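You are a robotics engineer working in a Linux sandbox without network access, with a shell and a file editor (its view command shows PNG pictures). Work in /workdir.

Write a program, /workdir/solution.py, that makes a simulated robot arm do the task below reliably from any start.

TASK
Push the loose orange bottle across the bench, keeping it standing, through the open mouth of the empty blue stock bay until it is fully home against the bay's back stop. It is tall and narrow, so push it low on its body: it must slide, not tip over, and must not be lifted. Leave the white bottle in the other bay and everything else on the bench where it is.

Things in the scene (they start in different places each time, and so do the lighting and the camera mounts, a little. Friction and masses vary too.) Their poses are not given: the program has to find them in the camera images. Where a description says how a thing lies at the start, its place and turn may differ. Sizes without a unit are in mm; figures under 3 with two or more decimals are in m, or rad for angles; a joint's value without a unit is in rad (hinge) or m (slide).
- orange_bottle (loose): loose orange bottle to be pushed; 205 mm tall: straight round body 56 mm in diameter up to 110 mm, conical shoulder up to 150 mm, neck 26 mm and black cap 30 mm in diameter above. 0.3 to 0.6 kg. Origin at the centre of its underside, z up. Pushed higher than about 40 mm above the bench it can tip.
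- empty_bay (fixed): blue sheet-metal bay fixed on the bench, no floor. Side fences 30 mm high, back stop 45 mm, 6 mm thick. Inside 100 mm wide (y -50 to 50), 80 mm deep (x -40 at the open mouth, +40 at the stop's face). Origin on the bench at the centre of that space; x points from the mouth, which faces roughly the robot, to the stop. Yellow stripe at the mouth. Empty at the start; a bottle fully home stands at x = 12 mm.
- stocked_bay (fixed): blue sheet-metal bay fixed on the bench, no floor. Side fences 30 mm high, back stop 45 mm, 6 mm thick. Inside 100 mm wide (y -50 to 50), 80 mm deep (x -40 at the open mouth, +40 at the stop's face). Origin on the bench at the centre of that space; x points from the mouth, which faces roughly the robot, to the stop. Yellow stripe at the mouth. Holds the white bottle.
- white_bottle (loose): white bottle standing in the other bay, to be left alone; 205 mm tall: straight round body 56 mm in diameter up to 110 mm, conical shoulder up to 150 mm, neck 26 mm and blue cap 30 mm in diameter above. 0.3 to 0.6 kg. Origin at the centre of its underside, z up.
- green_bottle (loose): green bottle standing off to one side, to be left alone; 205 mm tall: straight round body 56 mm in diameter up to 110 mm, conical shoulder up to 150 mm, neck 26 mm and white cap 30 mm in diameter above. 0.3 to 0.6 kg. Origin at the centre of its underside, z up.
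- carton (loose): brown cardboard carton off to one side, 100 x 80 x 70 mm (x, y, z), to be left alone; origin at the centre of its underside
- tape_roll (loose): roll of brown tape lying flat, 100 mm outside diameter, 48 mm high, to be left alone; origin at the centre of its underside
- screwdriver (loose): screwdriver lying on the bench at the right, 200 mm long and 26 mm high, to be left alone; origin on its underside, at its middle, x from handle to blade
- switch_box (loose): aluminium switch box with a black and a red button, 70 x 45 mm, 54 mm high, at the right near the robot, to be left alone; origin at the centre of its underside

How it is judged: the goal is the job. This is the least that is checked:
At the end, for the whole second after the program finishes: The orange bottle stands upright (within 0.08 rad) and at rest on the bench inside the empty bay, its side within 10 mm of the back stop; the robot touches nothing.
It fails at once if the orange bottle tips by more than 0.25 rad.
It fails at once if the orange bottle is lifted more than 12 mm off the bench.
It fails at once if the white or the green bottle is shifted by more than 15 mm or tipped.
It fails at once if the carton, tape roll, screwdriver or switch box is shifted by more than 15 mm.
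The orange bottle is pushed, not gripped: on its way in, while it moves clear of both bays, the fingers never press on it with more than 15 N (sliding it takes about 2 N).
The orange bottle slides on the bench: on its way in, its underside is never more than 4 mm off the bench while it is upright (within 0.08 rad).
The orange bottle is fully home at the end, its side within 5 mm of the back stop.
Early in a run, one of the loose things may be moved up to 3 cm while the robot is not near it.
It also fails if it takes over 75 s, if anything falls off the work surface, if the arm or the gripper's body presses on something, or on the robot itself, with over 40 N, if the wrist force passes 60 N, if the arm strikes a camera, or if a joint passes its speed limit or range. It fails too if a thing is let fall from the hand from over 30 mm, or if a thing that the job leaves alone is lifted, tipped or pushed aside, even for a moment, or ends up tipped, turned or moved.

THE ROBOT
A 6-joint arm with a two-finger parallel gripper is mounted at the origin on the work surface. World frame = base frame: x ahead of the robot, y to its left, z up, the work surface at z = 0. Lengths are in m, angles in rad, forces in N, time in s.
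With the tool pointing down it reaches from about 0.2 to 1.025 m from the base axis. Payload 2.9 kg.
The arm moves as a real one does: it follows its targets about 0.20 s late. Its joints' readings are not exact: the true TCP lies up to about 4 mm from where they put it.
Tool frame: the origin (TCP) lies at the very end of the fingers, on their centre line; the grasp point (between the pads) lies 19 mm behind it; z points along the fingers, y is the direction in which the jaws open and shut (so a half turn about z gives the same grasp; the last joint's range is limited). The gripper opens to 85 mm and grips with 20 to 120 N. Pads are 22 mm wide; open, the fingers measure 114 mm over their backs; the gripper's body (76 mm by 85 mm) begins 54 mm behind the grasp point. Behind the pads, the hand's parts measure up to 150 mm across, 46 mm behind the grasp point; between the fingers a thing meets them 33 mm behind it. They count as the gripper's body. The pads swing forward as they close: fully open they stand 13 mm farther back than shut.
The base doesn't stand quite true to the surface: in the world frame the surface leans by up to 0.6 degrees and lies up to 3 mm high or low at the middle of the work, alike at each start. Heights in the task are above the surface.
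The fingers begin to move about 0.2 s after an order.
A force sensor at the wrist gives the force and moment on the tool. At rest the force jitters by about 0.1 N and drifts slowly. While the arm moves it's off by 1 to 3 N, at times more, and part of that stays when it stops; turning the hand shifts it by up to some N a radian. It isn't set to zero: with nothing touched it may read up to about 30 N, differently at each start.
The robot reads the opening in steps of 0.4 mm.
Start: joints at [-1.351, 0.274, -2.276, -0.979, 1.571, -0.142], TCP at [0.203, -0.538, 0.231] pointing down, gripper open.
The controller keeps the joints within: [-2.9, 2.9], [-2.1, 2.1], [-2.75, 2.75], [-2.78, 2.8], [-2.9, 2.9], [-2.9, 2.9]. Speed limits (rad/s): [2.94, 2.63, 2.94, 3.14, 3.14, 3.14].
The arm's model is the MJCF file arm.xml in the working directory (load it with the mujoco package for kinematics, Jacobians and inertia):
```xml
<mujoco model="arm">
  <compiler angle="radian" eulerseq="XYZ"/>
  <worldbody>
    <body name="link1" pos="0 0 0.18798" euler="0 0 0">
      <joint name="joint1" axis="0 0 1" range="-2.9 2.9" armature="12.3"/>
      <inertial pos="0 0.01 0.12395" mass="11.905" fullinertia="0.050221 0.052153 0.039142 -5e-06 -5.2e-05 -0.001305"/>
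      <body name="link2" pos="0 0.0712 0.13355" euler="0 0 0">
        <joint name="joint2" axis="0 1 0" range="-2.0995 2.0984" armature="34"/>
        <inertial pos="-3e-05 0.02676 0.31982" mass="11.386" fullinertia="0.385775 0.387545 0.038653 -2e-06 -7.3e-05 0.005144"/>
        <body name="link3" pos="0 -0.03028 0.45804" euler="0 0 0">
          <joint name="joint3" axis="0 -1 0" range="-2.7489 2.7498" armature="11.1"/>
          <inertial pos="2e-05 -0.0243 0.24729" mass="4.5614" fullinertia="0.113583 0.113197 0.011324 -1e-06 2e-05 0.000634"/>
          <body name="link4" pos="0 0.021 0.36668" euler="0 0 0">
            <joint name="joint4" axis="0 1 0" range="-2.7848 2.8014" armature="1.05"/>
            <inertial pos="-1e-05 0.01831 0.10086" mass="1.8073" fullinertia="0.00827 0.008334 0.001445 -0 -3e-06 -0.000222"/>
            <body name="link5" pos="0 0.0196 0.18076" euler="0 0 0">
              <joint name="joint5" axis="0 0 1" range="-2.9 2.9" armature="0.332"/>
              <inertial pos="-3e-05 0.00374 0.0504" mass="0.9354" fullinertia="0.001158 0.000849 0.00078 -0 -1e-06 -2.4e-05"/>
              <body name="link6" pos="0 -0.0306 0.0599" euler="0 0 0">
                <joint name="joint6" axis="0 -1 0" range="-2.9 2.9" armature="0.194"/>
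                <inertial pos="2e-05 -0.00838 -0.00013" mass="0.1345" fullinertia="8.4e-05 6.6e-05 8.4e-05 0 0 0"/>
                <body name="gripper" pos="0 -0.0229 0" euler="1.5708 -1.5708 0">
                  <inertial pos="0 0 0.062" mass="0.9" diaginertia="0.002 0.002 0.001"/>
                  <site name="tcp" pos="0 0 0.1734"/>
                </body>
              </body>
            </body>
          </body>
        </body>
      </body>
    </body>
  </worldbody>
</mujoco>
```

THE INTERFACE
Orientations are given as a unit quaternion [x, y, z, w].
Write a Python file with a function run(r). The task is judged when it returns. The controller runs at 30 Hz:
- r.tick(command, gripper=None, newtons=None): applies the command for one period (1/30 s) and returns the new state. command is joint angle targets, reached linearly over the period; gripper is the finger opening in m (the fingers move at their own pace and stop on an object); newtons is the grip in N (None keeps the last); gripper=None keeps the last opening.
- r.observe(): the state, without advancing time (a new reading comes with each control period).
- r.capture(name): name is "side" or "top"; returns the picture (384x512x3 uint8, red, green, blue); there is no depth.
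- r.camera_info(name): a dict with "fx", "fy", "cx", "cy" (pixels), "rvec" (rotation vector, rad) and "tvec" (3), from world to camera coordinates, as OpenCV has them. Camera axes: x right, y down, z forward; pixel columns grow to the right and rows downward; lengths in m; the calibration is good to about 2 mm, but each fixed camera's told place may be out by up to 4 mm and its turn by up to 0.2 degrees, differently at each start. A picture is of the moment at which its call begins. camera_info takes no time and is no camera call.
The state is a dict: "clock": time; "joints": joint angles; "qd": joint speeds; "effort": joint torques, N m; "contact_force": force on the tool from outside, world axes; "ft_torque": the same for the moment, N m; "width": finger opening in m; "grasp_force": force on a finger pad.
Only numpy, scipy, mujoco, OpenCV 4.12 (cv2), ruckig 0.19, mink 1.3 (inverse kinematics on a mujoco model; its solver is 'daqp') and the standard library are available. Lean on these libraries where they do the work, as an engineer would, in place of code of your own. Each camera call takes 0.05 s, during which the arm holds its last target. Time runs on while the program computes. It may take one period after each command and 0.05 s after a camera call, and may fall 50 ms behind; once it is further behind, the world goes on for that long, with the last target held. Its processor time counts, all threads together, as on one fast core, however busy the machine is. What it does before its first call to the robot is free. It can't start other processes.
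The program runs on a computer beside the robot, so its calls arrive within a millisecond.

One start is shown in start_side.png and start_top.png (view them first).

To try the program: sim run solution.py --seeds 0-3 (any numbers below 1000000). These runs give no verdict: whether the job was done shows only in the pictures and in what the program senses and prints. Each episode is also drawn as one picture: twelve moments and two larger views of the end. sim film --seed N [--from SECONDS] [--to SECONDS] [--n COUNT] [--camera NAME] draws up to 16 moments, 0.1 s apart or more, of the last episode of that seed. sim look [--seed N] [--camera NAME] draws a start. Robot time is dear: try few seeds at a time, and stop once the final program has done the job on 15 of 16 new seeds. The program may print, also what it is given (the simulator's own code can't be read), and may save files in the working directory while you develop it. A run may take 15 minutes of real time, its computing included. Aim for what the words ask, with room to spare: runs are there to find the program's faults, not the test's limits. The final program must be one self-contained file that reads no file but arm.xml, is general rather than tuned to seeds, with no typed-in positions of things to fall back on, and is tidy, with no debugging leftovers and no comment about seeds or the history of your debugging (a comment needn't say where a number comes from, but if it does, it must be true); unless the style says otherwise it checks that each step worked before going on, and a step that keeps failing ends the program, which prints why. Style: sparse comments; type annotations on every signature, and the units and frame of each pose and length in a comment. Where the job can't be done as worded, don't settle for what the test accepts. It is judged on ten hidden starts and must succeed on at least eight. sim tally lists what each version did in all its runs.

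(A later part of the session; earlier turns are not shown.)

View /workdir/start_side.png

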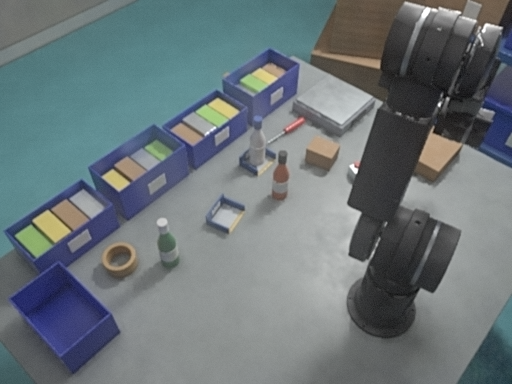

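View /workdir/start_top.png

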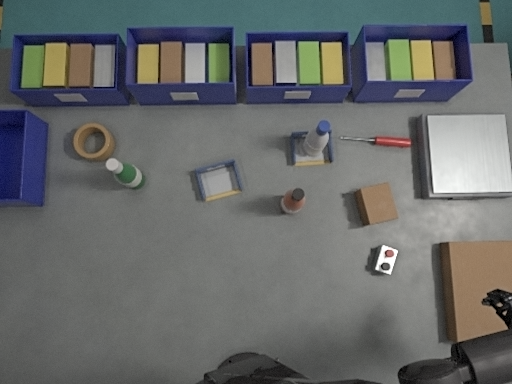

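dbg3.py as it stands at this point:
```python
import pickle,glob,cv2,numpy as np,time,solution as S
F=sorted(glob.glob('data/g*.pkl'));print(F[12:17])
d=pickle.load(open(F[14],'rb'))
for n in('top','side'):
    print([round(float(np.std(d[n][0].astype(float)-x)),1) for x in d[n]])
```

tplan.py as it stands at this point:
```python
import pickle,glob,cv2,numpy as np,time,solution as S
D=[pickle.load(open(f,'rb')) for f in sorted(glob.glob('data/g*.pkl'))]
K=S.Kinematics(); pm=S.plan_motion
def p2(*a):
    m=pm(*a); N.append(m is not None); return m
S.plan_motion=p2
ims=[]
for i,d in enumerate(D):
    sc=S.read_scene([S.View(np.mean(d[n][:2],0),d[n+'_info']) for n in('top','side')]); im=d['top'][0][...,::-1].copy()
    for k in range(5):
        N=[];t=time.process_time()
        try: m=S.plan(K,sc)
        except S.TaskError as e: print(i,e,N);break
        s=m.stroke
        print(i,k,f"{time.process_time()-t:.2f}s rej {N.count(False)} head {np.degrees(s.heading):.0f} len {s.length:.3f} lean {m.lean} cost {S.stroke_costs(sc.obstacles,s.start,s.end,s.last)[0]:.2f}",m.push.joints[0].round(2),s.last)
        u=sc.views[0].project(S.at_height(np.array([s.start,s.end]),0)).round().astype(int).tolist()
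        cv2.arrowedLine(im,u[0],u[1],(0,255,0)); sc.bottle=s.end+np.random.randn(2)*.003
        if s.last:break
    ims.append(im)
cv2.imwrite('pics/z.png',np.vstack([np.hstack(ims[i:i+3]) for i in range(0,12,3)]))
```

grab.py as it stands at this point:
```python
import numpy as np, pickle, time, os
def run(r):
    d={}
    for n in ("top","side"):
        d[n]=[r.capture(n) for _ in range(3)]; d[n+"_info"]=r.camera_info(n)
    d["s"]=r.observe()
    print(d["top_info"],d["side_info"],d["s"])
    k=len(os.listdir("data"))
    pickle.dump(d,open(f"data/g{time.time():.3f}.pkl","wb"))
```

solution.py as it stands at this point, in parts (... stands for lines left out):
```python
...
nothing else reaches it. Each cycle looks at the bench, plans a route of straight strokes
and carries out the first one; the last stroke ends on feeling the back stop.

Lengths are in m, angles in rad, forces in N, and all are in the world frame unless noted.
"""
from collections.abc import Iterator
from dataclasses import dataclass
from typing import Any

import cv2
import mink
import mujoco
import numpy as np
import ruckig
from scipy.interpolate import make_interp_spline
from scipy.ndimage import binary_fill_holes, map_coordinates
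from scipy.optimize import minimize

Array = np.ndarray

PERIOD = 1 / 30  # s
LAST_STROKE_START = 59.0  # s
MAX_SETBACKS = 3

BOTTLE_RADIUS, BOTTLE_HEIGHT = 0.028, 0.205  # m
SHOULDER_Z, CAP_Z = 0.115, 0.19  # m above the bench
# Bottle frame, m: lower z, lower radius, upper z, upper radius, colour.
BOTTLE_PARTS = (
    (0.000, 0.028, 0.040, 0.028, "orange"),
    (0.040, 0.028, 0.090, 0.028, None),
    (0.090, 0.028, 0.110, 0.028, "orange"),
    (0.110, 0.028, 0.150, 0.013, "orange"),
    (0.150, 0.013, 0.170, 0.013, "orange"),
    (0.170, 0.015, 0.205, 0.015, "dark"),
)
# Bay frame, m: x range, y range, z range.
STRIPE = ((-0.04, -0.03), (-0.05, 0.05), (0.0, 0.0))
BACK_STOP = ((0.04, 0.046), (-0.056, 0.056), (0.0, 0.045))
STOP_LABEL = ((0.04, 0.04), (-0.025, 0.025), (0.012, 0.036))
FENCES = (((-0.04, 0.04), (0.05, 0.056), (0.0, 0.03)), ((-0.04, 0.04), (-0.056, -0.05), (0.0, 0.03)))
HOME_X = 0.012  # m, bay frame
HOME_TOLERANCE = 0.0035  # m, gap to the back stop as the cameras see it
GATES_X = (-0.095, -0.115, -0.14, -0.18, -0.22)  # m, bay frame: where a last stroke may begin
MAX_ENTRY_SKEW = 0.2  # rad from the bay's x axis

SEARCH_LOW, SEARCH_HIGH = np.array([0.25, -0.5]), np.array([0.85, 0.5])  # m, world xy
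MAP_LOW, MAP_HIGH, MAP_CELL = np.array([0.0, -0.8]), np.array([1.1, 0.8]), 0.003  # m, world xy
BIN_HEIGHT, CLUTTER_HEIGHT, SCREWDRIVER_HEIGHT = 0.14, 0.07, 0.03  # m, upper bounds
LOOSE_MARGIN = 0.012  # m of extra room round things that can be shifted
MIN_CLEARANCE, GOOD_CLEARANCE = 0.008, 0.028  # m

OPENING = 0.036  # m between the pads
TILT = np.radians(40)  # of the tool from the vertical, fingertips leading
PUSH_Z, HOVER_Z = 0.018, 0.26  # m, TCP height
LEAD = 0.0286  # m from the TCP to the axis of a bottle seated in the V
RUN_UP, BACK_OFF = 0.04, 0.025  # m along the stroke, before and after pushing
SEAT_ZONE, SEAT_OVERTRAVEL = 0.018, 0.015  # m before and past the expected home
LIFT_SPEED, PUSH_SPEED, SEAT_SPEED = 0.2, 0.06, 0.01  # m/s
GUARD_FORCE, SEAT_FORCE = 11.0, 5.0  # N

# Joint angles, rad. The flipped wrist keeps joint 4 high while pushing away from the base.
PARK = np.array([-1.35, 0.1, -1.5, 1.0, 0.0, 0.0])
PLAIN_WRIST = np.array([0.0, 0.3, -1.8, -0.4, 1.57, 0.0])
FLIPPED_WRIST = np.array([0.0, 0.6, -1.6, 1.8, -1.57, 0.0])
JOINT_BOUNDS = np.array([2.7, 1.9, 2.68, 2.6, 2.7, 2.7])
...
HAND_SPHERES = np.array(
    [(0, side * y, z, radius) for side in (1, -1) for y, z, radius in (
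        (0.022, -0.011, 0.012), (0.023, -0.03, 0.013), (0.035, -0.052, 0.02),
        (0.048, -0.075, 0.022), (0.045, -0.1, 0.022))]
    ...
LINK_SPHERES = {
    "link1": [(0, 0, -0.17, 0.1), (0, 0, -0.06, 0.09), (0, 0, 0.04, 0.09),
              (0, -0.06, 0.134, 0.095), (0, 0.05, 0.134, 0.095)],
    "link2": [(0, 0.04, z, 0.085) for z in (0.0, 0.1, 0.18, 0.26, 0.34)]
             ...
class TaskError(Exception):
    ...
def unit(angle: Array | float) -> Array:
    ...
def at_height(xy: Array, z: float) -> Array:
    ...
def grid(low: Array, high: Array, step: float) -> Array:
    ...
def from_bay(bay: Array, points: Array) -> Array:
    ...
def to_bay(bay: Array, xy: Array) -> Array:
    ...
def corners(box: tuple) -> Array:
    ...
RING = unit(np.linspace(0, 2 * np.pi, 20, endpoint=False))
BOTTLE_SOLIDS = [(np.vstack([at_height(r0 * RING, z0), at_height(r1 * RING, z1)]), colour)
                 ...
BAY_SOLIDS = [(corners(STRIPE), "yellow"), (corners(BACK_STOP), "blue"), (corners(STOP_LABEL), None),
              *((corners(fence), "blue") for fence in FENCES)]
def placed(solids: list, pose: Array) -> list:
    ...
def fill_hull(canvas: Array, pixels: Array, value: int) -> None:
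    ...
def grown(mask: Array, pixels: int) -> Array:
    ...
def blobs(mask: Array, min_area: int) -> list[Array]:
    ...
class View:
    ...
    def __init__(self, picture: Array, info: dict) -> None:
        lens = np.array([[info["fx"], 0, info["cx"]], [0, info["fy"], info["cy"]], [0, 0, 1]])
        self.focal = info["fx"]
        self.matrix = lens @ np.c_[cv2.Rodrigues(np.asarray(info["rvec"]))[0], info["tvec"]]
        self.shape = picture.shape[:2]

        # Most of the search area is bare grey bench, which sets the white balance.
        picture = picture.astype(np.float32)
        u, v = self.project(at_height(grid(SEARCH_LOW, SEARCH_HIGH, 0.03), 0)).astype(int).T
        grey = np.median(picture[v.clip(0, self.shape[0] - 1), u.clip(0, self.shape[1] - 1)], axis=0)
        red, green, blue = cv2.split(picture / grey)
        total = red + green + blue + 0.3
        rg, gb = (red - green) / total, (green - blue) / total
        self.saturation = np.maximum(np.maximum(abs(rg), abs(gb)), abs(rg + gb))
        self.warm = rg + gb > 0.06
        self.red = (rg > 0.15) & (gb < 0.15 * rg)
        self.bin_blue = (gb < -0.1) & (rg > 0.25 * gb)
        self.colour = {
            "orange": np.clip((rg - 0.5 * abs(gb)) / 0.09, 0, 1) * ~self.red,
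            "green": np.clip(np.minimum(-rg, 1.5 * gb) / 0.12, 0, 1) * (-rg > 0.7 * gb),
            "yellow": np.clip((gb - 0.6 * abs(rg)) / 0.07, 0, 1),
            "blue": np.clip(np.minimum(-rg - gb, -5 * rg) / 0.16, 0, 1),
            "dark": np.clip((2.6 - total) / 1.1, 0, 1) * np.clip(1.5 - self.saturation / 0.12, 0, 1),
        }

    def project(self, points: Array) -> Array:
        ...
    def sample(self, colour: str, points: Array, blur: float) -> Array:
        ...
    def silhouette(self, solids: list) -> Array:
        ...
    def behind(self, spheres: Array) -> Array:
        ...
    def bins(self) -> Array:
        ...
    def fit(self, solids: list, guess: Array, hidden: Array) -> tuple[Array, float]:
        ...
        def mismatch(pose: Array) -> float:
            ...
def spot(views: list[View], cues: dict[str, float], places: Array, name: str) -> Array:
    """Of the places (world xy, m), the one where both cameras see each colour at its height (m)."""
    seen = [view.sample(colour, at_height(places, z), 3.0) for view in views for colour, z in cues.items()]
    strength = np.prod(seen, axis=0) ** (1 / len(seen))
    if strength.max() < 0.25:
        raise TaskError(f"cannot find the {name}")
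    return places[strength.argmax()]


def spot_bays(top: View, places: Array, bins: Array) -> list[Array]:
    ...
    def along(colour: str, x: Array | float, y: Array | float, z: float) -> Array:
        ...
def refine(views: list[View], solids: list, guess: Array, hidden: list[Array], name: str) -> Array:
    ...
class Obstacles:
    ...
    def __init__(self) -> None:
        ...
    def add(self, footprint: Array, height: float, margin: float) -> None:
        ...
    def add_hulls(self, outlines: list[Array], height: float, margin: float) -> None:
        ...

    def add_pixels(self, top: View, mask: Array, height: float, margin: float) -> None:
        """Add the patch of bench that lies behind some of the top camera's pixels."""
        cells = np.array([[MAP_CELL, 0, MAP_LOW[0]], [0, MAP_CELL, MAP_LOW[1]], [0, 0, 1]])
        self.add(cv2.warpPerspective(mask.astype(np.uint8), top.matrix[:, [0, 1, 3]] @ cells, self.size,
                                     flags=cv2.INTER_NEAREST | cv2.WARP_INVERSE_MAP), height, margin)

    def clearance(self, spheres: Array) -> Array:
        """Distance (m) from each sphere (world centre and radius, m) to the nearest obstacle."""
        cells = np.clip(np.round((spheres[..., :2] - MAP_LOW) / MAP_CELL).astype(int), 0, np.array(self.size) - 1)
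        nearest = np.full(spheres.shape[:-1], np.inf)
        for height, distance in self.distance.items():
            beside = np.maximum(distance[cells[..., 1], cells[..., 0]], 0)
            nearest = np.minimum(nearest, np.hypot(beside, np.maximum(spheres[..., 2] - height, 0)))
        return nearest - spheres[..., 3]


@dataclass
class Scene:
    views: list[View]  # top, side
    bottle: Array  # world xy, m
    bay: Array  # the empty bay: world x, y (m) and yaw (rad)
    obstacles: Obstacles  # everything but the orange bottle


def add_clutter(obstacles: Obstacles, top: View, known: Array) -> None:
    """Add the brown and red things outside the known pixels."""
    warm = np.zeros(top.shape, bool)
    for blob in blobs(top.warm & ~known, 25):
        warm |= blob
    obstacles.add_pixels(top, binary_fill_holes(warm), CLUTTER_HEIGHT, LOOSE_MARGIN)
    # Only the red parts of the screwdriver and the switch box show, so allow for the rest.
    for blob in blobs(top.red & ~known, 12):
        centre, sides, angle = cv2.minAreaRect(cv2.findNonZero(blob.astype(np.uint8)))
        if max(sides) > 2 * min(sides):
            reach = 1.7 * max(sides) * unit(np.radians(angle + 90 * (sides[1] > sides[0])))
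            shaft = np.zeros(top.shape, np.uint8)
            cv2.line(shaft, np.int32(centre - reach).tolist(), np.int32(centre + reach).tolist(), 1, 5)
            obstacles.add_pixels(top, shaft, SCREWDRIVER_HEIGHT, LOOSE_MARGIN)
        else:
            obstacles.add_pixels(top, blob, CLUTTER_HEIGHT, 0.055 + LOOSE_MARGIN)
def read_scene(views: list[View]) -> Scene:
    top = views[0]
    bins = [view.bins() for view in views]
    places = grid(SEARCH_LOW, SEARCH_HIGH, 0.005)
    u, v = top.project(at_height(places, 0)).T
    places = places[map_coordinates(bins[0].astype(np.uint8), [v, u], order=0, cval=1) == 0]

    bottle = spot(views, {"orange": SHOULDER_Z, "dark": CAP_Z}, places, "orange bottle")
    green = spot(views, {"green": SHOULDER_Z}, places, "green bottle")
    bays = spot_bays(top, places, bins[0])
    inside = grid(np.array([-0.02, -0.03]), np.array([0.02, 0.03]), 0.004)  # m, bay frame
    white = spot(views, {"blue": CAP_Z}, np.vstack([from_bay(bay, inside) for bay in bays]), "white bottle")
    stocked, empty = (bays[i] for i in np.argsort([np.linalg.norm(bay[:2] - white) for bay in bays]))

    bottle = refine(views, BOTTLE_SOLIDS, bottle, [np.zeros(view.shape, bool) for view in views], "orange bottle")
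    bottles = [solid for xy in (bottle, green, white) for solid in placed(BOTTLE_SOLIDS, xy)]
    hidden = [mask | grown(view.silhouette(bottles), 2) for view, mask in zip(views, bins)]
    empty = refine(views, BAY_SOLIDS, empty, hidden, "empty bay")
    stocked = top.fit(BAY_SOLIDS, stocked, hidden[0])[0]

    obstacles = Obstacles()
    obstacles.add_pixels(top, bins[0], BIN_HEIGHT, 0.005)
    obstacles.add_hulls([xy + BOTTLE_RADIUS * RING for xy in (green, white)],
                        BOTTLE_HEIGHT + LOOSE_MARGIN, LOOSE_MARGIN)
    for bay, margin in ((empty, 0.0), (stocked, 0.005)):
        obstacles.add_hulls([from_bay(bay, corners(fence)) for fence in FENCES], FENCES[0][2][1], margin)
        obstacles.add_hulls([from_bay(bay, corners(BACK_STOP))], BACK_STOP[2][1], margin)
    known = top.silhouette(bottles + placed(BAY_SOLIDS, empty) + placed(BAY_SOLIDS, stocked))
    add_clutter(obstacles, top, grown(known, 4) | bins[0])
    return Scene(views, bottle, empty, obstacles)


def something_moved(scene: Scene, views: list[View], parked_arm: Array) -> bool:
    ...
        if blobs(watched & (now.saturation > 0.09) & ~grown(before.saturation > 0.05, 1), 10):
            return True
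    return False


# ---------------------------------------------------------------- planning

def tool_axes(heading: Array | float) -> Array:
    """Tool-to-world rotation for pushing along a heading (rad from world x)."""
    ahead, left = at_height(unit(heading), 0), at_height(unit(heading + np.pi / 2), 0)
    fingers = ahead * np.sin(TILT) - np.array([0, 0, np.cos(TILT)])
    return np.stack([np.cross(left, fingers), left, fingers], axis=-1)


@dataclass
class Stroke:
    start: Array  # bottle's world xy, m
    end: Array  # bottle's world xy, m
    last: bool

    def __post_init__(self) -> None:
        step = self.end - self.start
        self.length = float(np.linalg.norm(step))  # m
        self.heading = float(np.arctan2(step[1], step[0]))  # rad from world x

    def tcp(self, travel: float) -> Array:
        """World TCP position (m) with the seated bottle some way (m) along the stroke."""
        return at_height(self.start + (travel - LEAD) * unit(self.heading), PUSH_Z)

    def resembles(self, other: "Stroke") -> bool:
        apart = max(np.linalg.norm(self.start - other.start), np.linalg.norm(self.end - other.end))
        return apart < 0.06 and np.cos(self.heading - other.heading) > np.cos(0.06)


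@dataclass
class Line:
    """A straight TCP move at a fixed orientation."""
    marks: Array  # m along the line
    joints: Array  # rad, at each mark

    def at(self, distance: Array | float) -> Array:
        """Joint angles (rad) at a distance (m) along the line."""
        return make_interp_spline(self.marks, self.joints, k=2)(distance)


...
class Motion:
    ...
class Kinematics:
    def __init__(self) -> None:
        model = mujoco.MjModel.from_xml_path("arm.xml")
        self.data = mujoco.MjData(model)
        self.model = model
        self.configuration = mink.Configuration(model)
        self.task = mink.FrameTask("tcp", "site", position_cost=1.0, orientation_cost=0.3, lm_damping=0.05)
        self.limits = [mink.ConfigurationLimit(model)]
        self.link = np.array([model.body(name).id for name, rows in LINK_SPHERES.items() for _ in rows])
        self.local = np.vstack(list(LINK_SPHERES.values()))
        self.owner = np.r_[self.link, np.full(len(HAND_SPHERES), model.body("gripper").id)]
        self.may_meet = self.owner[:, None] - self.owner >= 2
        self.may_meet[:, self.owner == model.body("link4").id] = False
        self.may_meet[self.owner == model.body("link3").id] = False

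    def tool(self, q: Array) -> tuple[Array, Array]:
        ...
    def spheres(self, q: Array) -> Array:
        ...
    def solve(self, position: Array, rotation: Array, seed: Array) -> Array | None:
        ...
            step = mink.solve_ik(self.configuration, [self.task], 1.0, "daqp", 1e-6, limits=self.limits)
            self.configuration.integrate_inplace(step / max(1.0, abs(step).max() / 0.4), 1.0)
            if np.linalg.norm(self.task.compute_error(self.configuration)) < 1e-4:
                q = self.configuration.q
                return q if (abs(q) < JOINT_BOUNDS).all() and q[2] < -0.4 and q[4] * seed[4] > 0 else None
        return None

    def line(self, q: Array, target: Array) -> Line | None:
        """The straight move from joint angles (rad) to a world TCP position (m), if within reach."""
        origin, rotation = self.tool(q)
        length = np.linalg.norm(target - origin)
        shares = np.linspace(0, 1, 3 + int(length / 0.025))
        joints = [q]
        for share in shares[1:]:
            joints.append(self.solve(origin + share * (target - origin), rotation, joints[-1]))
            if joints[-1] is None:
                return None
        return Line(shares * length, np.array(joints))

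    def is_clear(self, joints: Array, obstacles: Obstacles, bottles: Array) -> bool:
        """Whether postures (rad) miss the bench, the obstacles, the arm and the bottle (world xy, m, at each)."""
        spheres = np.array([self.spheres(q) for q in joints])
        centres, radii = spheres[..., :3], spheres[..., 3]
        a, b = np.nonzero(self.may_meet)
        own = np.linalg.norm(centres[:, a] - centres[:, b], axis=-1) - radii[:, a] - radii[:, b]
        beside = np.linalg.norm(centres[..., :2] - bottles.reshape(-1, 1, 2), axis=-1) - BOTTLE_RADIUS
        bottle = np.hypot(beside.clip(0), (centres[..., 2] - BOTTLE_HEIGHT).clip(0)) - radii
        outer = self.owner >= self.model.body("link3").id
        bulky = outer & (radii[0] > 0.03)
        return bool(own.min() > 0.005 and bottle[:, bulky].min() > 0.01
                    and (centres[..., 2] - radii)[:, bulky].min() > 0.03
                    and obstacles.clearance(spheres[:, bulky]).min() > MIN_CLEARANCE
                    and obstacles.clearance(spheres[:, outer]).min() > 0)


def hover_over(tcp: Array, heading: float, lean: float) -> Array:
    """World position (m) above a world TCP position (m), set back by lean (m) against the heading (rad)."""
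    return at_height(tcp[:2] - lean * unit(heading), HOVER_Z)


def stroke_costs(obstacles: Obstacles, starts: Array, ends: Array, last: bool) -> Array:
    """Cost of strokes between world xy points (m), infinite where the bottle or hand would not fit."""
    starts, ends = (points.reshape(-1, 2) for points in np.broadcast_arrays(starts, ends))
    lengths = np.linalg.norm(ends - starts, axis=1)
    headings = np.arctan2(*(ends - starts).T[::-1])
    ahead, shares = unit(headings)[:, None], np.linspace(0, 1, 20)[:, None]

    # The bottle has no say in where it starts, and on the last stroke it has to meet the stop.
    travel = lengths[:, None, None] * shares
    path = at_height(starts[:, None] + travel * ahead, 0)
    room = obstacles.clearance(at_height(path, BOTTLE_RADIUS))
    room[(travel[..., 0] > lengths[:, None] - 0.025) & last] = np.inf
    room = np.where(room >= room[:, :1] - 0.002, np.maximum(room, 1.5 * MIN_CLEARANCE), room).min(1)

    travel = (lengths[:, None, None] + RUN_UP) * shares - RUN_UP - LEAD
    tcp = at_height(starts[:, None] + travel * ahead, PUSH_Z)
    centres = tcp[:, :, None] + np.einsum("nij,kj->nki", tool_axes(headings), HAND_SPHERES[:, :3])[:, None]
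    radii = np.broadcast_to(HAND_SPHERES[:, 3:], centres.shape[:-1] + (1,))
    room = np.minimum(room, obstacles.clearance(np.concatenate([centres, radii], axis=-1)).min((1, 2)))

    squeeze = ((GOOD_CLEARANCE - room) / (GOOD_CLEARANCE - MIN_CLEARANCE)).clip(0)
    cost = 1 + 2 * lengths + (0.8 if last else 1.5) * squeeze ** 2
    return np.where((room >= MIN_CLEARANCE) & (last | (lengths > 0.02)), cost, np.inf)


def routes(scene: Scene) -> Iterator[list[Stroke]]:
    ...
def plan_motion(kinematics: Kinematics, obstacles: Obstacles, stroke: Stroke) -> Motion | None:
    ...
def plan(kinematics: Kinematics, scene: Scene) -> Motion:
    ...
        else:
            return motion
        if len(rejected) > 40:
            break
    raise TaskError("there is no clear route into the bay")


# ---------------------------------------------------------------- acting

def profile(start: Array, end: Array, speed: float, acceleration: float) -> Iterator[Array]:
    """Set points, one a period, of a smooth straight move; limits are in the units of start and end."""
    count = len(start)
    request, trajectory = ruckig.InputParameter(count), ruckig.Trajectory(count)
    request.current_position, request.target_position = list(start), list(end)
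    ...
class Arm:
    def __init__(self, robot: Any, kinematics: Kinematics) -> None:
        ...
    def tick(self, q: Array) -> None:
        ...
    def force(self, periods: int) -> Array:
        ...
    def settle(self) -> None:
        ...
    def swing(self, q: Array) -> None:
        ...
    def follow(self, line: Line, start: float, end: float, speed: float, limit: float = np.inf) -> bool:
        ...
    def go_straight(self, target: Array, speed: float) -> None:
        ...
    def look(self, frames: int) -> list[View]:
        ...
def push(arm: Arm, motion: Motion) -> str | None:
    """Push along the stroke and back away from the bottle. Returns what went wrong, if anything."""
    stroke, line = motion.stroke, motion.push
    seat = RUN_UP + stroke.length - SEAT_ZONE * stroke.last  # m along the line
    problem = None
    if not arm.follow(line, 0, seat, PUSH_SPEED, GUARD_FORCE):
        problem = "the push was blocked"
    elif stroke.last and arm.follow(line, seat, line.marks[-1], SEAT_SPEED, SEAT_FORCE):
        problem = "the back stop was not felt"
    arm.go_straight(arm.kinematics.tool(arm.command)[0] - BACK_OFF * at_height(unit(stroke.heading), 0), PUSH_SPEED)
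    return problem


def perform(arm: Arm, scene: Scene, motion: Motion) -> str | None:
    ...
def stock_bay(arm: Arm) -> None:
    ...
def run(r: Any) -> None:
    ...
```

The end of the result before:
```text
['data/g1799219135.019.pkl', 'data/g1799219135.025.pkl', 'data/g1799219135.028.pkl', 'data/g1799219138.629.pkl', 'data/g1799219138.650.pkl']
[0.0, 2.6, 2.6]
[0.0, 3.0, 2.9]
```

```bash
cd /workdir; cat >> dbg3.py <<'E'
o=[]
for n in('top','side'):
    v=S.View(np.mean(d[n],0),d[n+'_info']); print(d[n+'_info']); im=d[n][0][...,::-1].copy()
    for p in([0,0,0],[.4,.19,.115],[.4,.19,.19],[.795,0,0],[.795,.3,0],[.795,-.3,0]): cv2.circle(im,v.project(np.array(p)).astype(int).tolist(),2,(0,255,255),-1)
    o.append(np.hstack([im]+[cv2.cvtColor((v.colour[c]*255).astype(np.uint8),8) for c in('orange','dark')]))
cv2.imwrite('pics/z.png',np.vstack(o))
E
python dbg3.py
```

View /workdir/pics/z.png

```text
['data/g1799219135.019.pkl', 'data/g1799219135.025.pkl', 'data/g1799219135.028.pkl', 'data/g1799219138.629.pkl', 'data/g1799219138.650.pkl']
[0.0, 2.6, 2.6]
[0.0, 3.0, 2.9]
{'fx': 425.51879419660435, 'fy': 425.51879419660435, 'cx': 256.23588603951833, 'cy': 190.08773422472265, 'rvec': array([ 2.13564992, -2.15632768,  0.1672649 ]), 'tvec': array([-0.02319912,  0.52389274,  1.11986822])}
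{'fx': 487.8586400887681, 'fy': 487.8586400887681, 'cx': 254.42258630501823, 'cy': 198.8795257245249, 'rvec': array([ 0.95487257, -2.57929085,  0.91381548]), 'tvec': array([0.40504463, 0.29486995, 1.44119297])}
```

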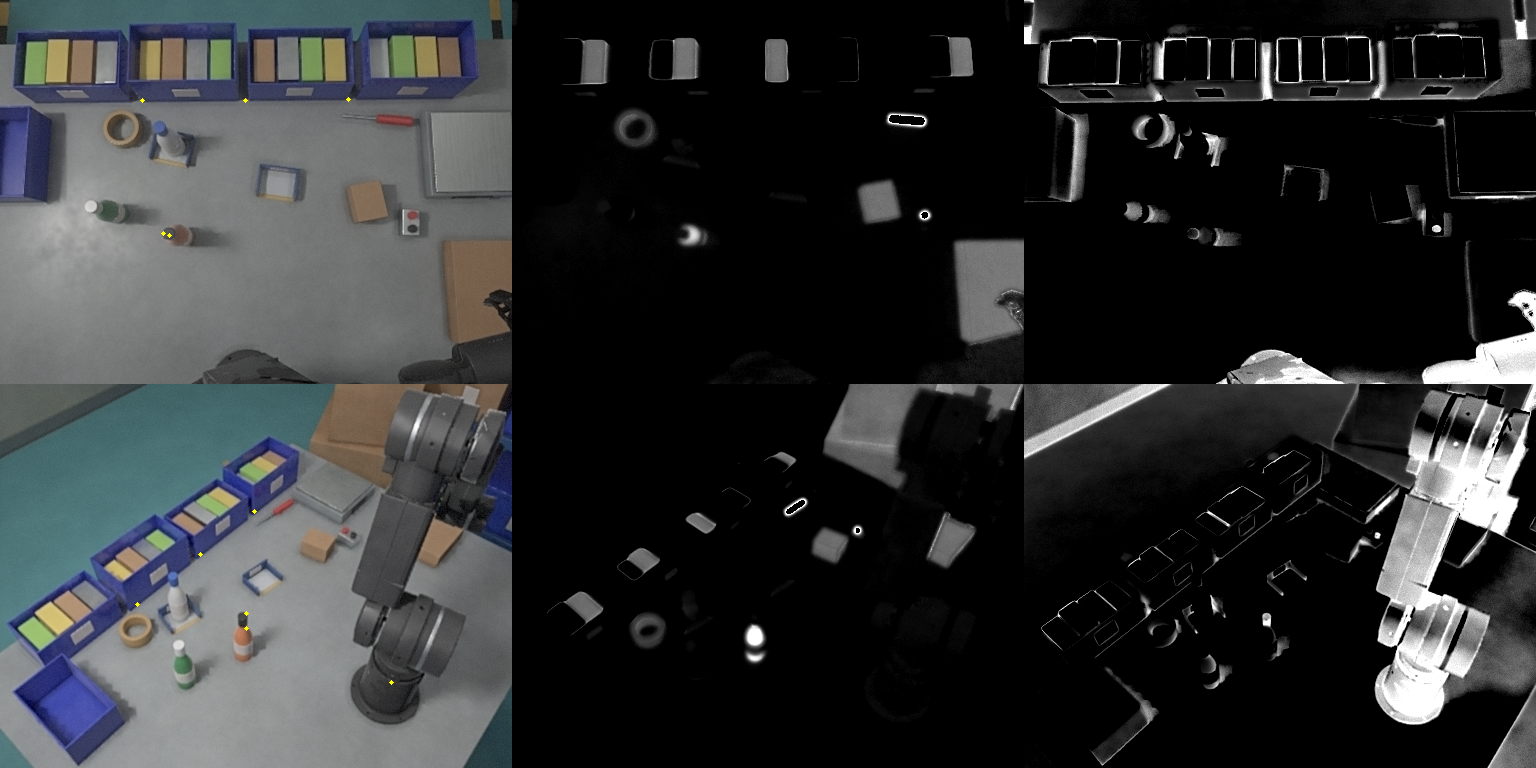

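```bash
cd /workdir; rm data/g1799219135.028.pkl; sed -i 's/{time.time():.3f}/{time.time():.6f}/' grab.py; python - <<'E'
s=open('solution.py').read()
def rep(a,b):
    global s
    assert s.count(a)==1,(a,s.count(a)); s=s.replace(a,b)
rep('(rg > 0.15) & (gb < 0.15 * rg)','(rg > 0.07) & (abs(gb) < 0.17 * rg)')
rep('(gb < -0.1) & (rg > 0.25 * gb)','(gb < -0.045) & (rg > 0.25 * gb)')
rep('np.prod(seen, axis=0) **','np.prod(np.maximum(seen, 0.1), axis=0) **')
rep('from scipy.optimize import minimize\n','from scipy.optimize import minimize\nfrom scipy.sparse.csgraph import dijkstra\n')
rep('''GATES_X = (-0.095, -0.115, -0.14, -0.18, -0.22)  # m, bay frame: where a last stroke may begin
MAX_ENTRY_SKEW = 0.2  # rad from the bay's x axis
''','''HOMES = np.array([(HOME_X, y) for y in (0, -0.007, 0.007)])  # m, bay frame
# m, bay frame: extra stopping places in front of the mouth.
GATES = np.array([(x, y * x) for x in (-0.045, -0.065, -0.085, -0.11, -0.15) for y in (0, -0.15, 0.15, -0.3, 0.3)])
MAX_ENTRY_ANGLE = 0.4  # rad from the bay's x axis
''')
rep('LOOSE_MARGIN = 0.012','LOOSE_MARGIN = 0.008')
rep('MIN_CLEARANCE, GOOD_CLEARANCE = 0.008, 0.028  # m','''MIN_CLEARANCE = 0.004  # m
ROOM_COST = ((MIN_CLEARANCE, 0.008, 0.013, 0.02, 0.035), (4.0, 1.6, 0.6, 0.25, 0.0))  # m, cost in strokes''')
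rep('''TILT = np.radians(40)  # of the tool from the vertical, fingertips leading
''','''TILTS = np.radians([33, 41, 49])  # of the tool from the vertical, fingertips leading; more gives more reach
SKEWS = np.radians([0, -10, 10, -20, 20])  # of the hand's heading from the direction of the push
''')
rep('RUN_UP, BACK_OFF = 0.04, 0.025  # m along the stroke, before and after pushing','RUN_UP, BACK_OFF = 0.022, 0.018  # m between the V and the bottle, before and after pushing')
rep('LEAD = 0.0286','LEAD = 0.029')
rep('''def tool_axes(heading: Array | float) -> Array:
    """Tool-to-world rotation for pushing along a heading (rad from world x)."""
    ahead, left = at_height(unit(heading), 0), at_height(unit(heading + np.pi / 2), 0)
    fingers = ahead * np.sin(TILT) - np.array([0, 0, np.cos(TILT)])''','''def tool_axes(heading: float, tilt: float) -> Array:
    """Tool-to-world rotation for a hand heading (rad from world x) and tilt (rad from the vertical)."""
    ahead, left = at_height(unit(heading), 0), at_height(unit(heading + np.pi / 2), 0)
    fingers = ahead * np.sin(tilt) - np.array([0, 0, np.cos(tilt)])''')
a=s.index('@dataclass\nclass Stroke');b=s.index('@dataclass\nclass Line')
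s=s[:a]+'''@dataclass
class Stroke:
    start: Array  # bottle's world xy, m
    end: Array  # bottle's world xy, m
    heading: float  # of the hand, rad from world x
    last: bool

    def __post_init__(self) -> None:
        self.length = float(np.linalg.norm(self.end - self.start))  # m
        self.direction = (self.end - self.start) / self.length

    def tcp(self, travel: float) -> Array:
        """World TCP position (m) with the bottle some way (m) along; negative values are the run-up."""
        bottle = self.start + max(travel, 0) * self.direction
        return at_height(bottle + (min(travel, 0) - LEAD) * unit(self.heading), PUSH_Z)


'''+s[b:]
rep('"""A straight TCP move at a fixed orientation."""','"""A TCP move along straight segments at a fixed orientation."""')
rep('self.joints, k=2)','self.joints, k=1)')
a=s.index('    def line(self');b=s.index('    def is_clear')
s=s[:a]+'''    def line(self, q: Array, *targets: Array) -> Line | None:
        """The move from joint angles (rad) straight through world TCP positions (m), if within reach."""
        origin, rotation = self.tool(q)
        marks, joints = [0.0], [q]
        for target in targets:
            length = np.linalg.norm(target - origin)
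            count = 1 + int(length / 0.025)
            for point in np.linspace(origin, target, count + 1)[1:]:
                marks.append(marks[-1] + length / count)
                joints.append(self.solve(point, rotation, joints[-1]))
                if joints[-1] is None:
                    return None
            origin = target
        return Line(np.array(marks), np.array(joints))

'''+s[b:]
rep('''        self.may_meet[self.owner == model.body("link3").id] = False
''','')
rep('own.min() > 0.005 and bottle[:, bulky].min() > 0.01','own.min() > 0.015 and bottle[:, bulky].min() > 0')
rep('''        beside = np.linalg.norm(centres[..., :2] - bottles.reshape(-1, 1, 2), axis=-1) - BOTTLE_RADIUS
        bottle = np.hypot(beside.clip(0), (centres[..., 2] - BOTTLE_HEIGHT).clip(0)) - radii
''','''        beside = np.linalg.norm(centres[..., :2] - bottles.reshape(-1, 1, 2), axis=-1)
        bottle = np.min([np.hypot((beside - radius).clip(0), (centres[..., 2] - height).clip(0))
                         for radius, height in BOTTLE_BOUNDS], axis=0) - radii
''')
rep('''SHOULDER_Z, CAP_Z =''','''BOTTLE_BOUNDS = ((BOTTLE_RADIUS, 0.15), (0.018, BOTTLE_HEIGHT + 0.005))  # m: radius and height of two cylinders
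SHOULDER_Z, CAP_Z =''')
rep('''    obstacles.add_hulls([xy + BOTTLE_RADIUS * RING for xy in (green, white)],
                        BOTTLE_HEIGHT + LOOSE_MARGIN, LOOSE_MARGIN)
''','''    for radius, height in BOTTLE_BOUNDS:
        obstacles.add_hulls([xy + radius * RING for xy in (green, white)], height + LOOSE_MARGIN, LOOSE_MARGIN)
''')
rep('''    def clearance(self, spheres''','''    def level(self, z: float) -> Array:
        """Map of the distance (m) to the nearest obstacle at height z (m)."""
        return np.min([np.sqrt(np.maximum(distance, 0) ** 2 + float(max(z - height, 0)) ** 2)
                       for height, distance in self.distance.items()], axis=0)

    def clearance(self, spheres''')
a=s.index('def stroke_costs');b=s.index('# ---------------------------------------------------------------- acting')
s=s[:a]+'''def stopping_places(scene: Scene) -> Array:
    """World xy points (m) between which the bottle may be pushed: itself first, the homes last."""
    bottle, gates = scene.bottle, from_bay(scene.bay, GATES)
    low = np.maximum(np.minimum(bottle, gates.min(0)) - 0.12, SEARCH_LOW)
    high = np.minimum(np.maximum(bottle, gates.max(0)) + (0.03, 0.09), SEARCH_HIGH)
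    step = np.sqrt(np.prod(high - low) / 150)
    places = np.vstack([grid(low, high, step), bottle + 0.03 * RING, gates])
    room = scene.obstacles.clearance(at_height(at_height(places, 0), BOTTLE_RADIUS))
    return np.vstack([bottle, places[room > 0.01], from_bay(scene.bay, HOMES)])


def stroke_costs(scene: Scene, places: Array) -> tuple[Array, Array]:
    """Costs and hand headings (rad) of all strokes between places (world xy, m), as [skew, from, to]."""
    count = len(places)
    last = np.arange(count) >= count - len(HOMES)
    steps = places - places[:, None]
    lengths, directions = np.linalg.norm(steps, axis=-1), np.arctan2(steps[..., 1], steps[..., 0])
    shares = np.linspace(0, 1, 16)[:, None, None, None]

    def cells(xy: Array) -> Array:
        return (xy / MAP_CELL).astype(np.float32)

    def least(level: Array, paths: Array) -> Array:
        """Least value of a map along each path of map cells."""
        values = cv2.remap(level, paths.reshape(-1, count, 2), None, cv2.INTER_LINEAR,
                           borderMode=cv2.BORDER_REPLICATE)
        return values.reshape(-1, count, count).min(0)

    # The bottle may begin in a tight spot, and on a last stroke it has to meet the stop.
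    ground = scene.obstacles.level(0)
    origins = places[:, None] - MAP_LOW
    travel = np.where(last, (lengths - 0.025).clip(0), lengths)[..., None] * unit(directions)
    paths = cells(origins + shares * travel)
    bottle_room = least(ground, paths) - BOTTLE_RADIUS
    bottle_room += (0.01 + BOTTLE_RADIUS - least(ground, paths[:1])).clip(0)

    hand = HAND_SPHERES[:, :3] @ tool_axes(0.0, TILTS[0]).T + (-LEAD, 0, PUSH_Z)  # m, from the bottle's foot
    levels = {z: scene.obstacles.level(z) for z in set(hand[:, 2].round(4))}
    headings = directions + SKEWS[:, None, None]
    costs = np.empty(headings.shape)
    for skew, heading, cost in zip(SKEWS, headings, costs):
        ahead, left = cells(unit(heading)), cells(unit(heading + np.pi / 2))
        paths = np.concatenate([cells(origins + shares * steps), [cells(origins - RUN_UP * unit(heading))]])
        room = bottle_room
        for (x, y, z), radius in zip(hand, HAND_SPHERES[:, 3]):
            room = np.minimum(room, least(levels[z.round(4)], paths + (float(x) * ahead + float(y) * left)) - radius)
        entry = np.minimum(np.cos(directions - scene.bay[2]), np.cos(heading - scene.bay[2]))
        allowed = (room >= MIN_CLEARANCE) & np.where(last, entry > np.cos(MAX_ENTRY_ANGLE), lengths > 0.02)
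        cost[:] = np.where(allowed, 1 + 1.5 * lengths + 3 * skew ** 2 + np.interp(room, *ROOM_COST), np.inf)
        cost[:, last] += 20 * abs(HOMES[:, 1]) + 4 * (1 - entry[:, last])
    costs[:, last] = np.inf
    return costs, headings


def plan_motion(kinematics: Kinematics, obstacles: Obstacles, stroke: Stroke) -> Motion | None:
    """Arm motion for a stroke from the parked posture and back, if a collision-free one exists."""
    final = stroke.tcp(stroke.length + SEAT_OVERTRAVEL * stroke.last)
    azimuth = np.arctan2(final[1], final[0])
    outward = np.cos(stroke.heading - azimuth)
    wrists = [FLIPPED_WRIST] * bool(outward > 0) + [PLAIN_WRIST] * bool(outward < 0.6)
    for tilt, wrist in product(TILTS, wrists if outward > 0.35 else wrists[::-1]):
        seed = np.r_[azimuth, wrist[1:]]
        rotation = tool_axes(stroke.heading, tilt)
        if kinematics.tool(seed)[1][:, 1] @ rotation[:, 1] < 0:
            rotation = rotation * [-1, -1, 1]
        low = kinematics.solve(stroke.tcp(-RUN_UP), rotation, seed)
        push = None if low is None else kinematics.line(low, stroke.tcp(0), final)
        if push is None:
            continue
        travel = np.linspace(-RUN_UP, stroke.length, 25)
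        bottles = stroke.start + travel.clip(0)[:, None] * stroke.direction
        if not kinematics.is_clear(push.at(RUN_UP + travel), obstacles, bottles):
            continue
        withdrawn = push.at(RUN_UP + stroke.length - BACK_OFF)
        for lean in (0.0, 0.06, 0.12) if wrist is FLIPPED_WRIST else (0.0,):
            lifts = [kinematics.line(q, hover_over(kinematics.tool(q)[0], stroke.heading, lean))
                     for q in (low, withdrawn)]
            if all(lift is not None and kinematics.is_clear(
                    np.vstack([lift.joints, np.linspace(lift.joints[-1], PARK, 30)]), obstacles, bottle)
                    for lift, bottle in zip(lifts, (stroke.start, stroke.end))):
                return Motion(stroke, lean, Line(lifts[0].marks, lifts[0].joints[::-1]), push)
    return None


def plan(kinematics: Kinematics, scene: Scene) -> Motion:
    """The first stroke of the cheapest route that the arm can follow to its end."""
    places = stopping_places(scene)
    costs, headings = stroke_costs(scene, places)
    first_home = len(places) - len(HOMES)
    motions: dict[tuple, Motion | None] = {}
    for _ in range(40):
        totals, previous = dijkstra(costs.min(0), indices=0, return_predecessors=True)
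        end = first_home + totals[first_home:].argmin()
        if not np.isfinite(totals[end]):
            break
        while end != 0:
            start = previous[end]
            key = (costs[:, start, end].argmin(), start, end)
            stroke = Stroke(places[start], places[end], headings[key], bool(end >= first_home))
            if key not in motions:
                motions[key] = plan_motion(kinematics, scene.obstacles, stroke)
            if motions[key] is None:
                # Strokes much like this one are unlikely to suit the arm either.
                near_start, near_end = (np.linalg.norm(places - places[i], axis=1) < 0.045 for i in (start, end))
                costs[near_start[:, None] & near_end & (np.cos(headings - stroke.heading) > np.cos(0.08))] = np.inf
                break
            end = start
        else:
            return motions[key]
    raise TaskError("there is no clear route into the bay")


'''+s[b:]
rep('from typing import Any','from itertools import product\nfrom typing import Any')
rep('BACK_OFF * at_height(unit(stroke.heading), 0)','BACK_OFF * at_height(stroke.direction, 0)')
open('solution.py','w').write(s)
E
cat > tplan.py <<'E'
import os; os.environ['OMP_NUM_THREADS']=os.environ['OPENBLAS_NUM_THREADS']='1'
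import pickle,glob,cv2,numpy as np,time,solution as S,multiprocessing as mp,sys
cv2.setNumThreads(1)
F=sorted(glob.glob('data/g*.pkl'))
K=S.Kinematics(); pm=S.plan_motion; N=[]
def p2(*a):
    m=pm(*a); N.append(m is not None); return m
S.plan_motion=p2
def room(sc,m):
    sp=np.array([K.spheres(q) for q in m.push.at(np.linspace(0,S.RUN_UP+m.stroke.length,40))]); return sc.obstacles.clearance(sp[:,K.owner>=3]).min()*1e3
def job(i):
    d=pickle.load(open(F[i],'rb')); out=f"{i}: "; np.random.seed(i)
    sc=S.read_scene([S.View(np.mean(d[n][:2],0),d[n+'_info']) for n in('top','side')]); im=d['top'][0][...,::-1].copy()
    P=S.at_height(S.grid(S.MAP_LOW,S.MAP_HIGH,.002),0); c=sc.obstacles.clearance(np.c_[P,np.zeros(len(P))])
    u=sc.views[0].project(P[c<=0.002]).round().astype(int); u=u[(u>=0).all(1)&(u[:,0]<512)&(u[:,1]<384)]; im[u[:,1],u[:,0],2]=170
    for k in range(6):
        N.clear();t=time.process_time()
        try: m=S.plan(K,sc)
        except S.TaskError as e: out+=f"FAIL rej{N.count(False)} {time.process_time()-t:.1f}s";break
        s=m.stroke; tilt=np.degrees(np.arccos(-K.tool(m.push.joints[0])[1][2,2])); sk=np.degrees((s.heading-np.arctan2(*s.direction[::-1])+np.pi)%(2*np.pi)-np.pi)
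        out+=f"[{time.process_time()-t:.1f}s r{N.count(False)} h{np.degrees(s.heading):.0f} sk{sk:.0f} t{tilt:.0f} {'F' if m.push.joints[0][4]<0 else 'P'} L{s.length*1e3:.0f} c{room(sc,m):.0f}] "
        u=sc.views[0].project(S.at_height(np.array([s.start,s.end]),0)).round().astype(int).tolist()
        cv2.arrowedLine(im,u[0],u[1],(0,255,0)); sc.bottle=s.end+np.random.randn(2)*.003
        if s.last:break
    im=im[70:290,50:450].copy(); cv2.putText(im,str(i),(5,210),0,.6,(255,255,255))
    return out,im
if __name__=='__main__':
    ids=[int(a) for a in sys.argv[1:]] or range(len(F))
    R=mp.Pool(4).map(job,ids,1)
    for o,_ in R:print(o)
    ims=[r[1] for r in R]; ims+=[ims[0]*0]*(-len(ims)%4)
    cv2.imwrite('pics/z.png',np.vstack([np.hstack(ims[i:i+4]) for i in range(0,len(ims),4)]))
E
python tplan.py
```

View /workdir/pics/z.png

```text
0: [0.3s r0 h39 sk0 t41 F L100 c5] [0.3s r0 h-17 sk0 t33 F L157 c15] 
1: [0.4s r0 h13 sk-10 t49 F L199 c4] 
2: [0.4s r0 h-64 sk10 t33 P L84 c30] [0.4s r0 h2 sk0 t33 F L98 c16] 
3: FAIL rej0 0.2s
4: [0.4s r2 h76 sk-10 t33 P L54 c27] [0.4s r0 h-15 sk0 t33 F L122 c15] 
5: [0.4s r4 h-81 sk0 t33 P L311 c22] [0.2s r0 h-9 sk0 t33 F L162 c11] 
6: [0.2s r0 h130 sk0 t33 P L193 c15] [0.2s r0 h3 sk-10 t33 F L171 c12] 
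7: [0.4s r0 h-2 sk-10 t33 F L237 c10] 
8: [0.4s r0 h143 sk0 t33 P L265 c17] [0.4s r0 h9 sk0 t33 F L263 c15] 
9: [0.6s r8 h-111 sk10 t33 P L160 c22] [0.4s r0 h11 sk10 t33 F L152 c15] 
10: [0.4s r0 h-155 sk0 t33 P L125 c22] [0.5s r0 h-9 sk10 t33 F L197 c15] 
11: [0.4s r0 h-15 sk-10 t33 F L119 c13] 
12: [0.3s r0 h99 sk-10 t33 P L69 c21] [0.4s r0 h-103 sk10 t33 P L377 c23] [0.3s r0 h15 sk0 t41 F L163 c13] 
13: FAIL rej0 0.2s
14: [0.7s r6 h-85 sk0 t33 P L346 c12] [0.4s r0 h-18 sk-10 t33 F L73 c15] 
15: [0.5s r2 h94 sk0 t33 P L64 c52] [0.3s r0 h-5 sk0 t33 F L163 c15] 
16: [0.4s r2 h-130 sk10 t33 P L222 c18] [0.3s r0 h-100 sk0 t41 P L185 c23] [0.2s r0 h-17 sk0 t33 F L220 c11] 
17: [0.5s r0 h-132 sk-0 t33 P L148 c26] [0.5s r0 h-13 sk0 t33 F L160 c14] 
18: [0.3s r0 h-62 sk0 t33 F L47 c13] [0.3s r0 h-4 sk0 t33 F L97 c13] 
19: [0.4s r0 h101 sk-10 t33 P L206 c26] [0.3s r0 h-14 sk0 t33 F L161 c14] 
20: [0.5s r3 h130 sk10 t33 P L42 c28] [0.4s r0 h7 sk0 t33 F L170 c15] 
21: [0.5s r0 h107 sk-10 t33 P L179 c17] [0.5s r0 h-13 sk0 t33 F L162 c15] 
22: [0.7s r12 h-116 sk-20 t33 P L221 c40] [0.2s r0 h2 sk0 t33 F L162 c15] 
23: [0.4s r0 h117 sk-10 t33 P L144 c28] [0.4s r0 h7 sk0 t33 F L160 c15] 
24: FAIL rej40 1.1s
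25: [0.4s r0 h-13 sk0 t33 F L152 c15] 
26: [0.4s r0 h110 sk-10 t33 P L248 c19] [0.4s r0 h-16 sk-10 t33 F L162 c13] 
27: [0.5s r1 h71 sk0 t33 P L71 c31] [0.4s r0 h-8 sk0 t33 F L118 c16] 
28: [0.5s r2 h63 sk-10 t41 F L165 c12] [0.4s r0 h1 sk0 t33 F L95 c15] 
29: FAIL rej0 0.2s
30: [0.4s r0 h-68 sk10 t33 P L180 c33] [0.3s r0 h-8 sk0 t33 F L101 c13] 
31: [0.3s r0 h-10 sk0 t33 F L109 c14] 
32: FAIL rej0 0.2s
33: [0.2s r0 h-159 sk0 t33 P L68 c65] [0.2s r0 h-4 sk0 t41 F L321 c2] 
34: [0.5s r0 h108 sk-10 t33 P L177 c31] [0.4s r0 h-3 sk0 t33 F L161 c16] 
35: [0.4s r0 h120 sk0 t33 P L206 c29] [0.3s r0 h12 sk-10 t33 F L152 c11] 
36: [0.3s r0 h-105 sk0 t33 P L160 c36] [0.2s r0 h6 sk0 t33 F L159 c14] 
37: [0.5s r3 h114 sk0 t33 P L118 c42] [0.3s r0 h-4 sk0 t33 F L210 c13]
```

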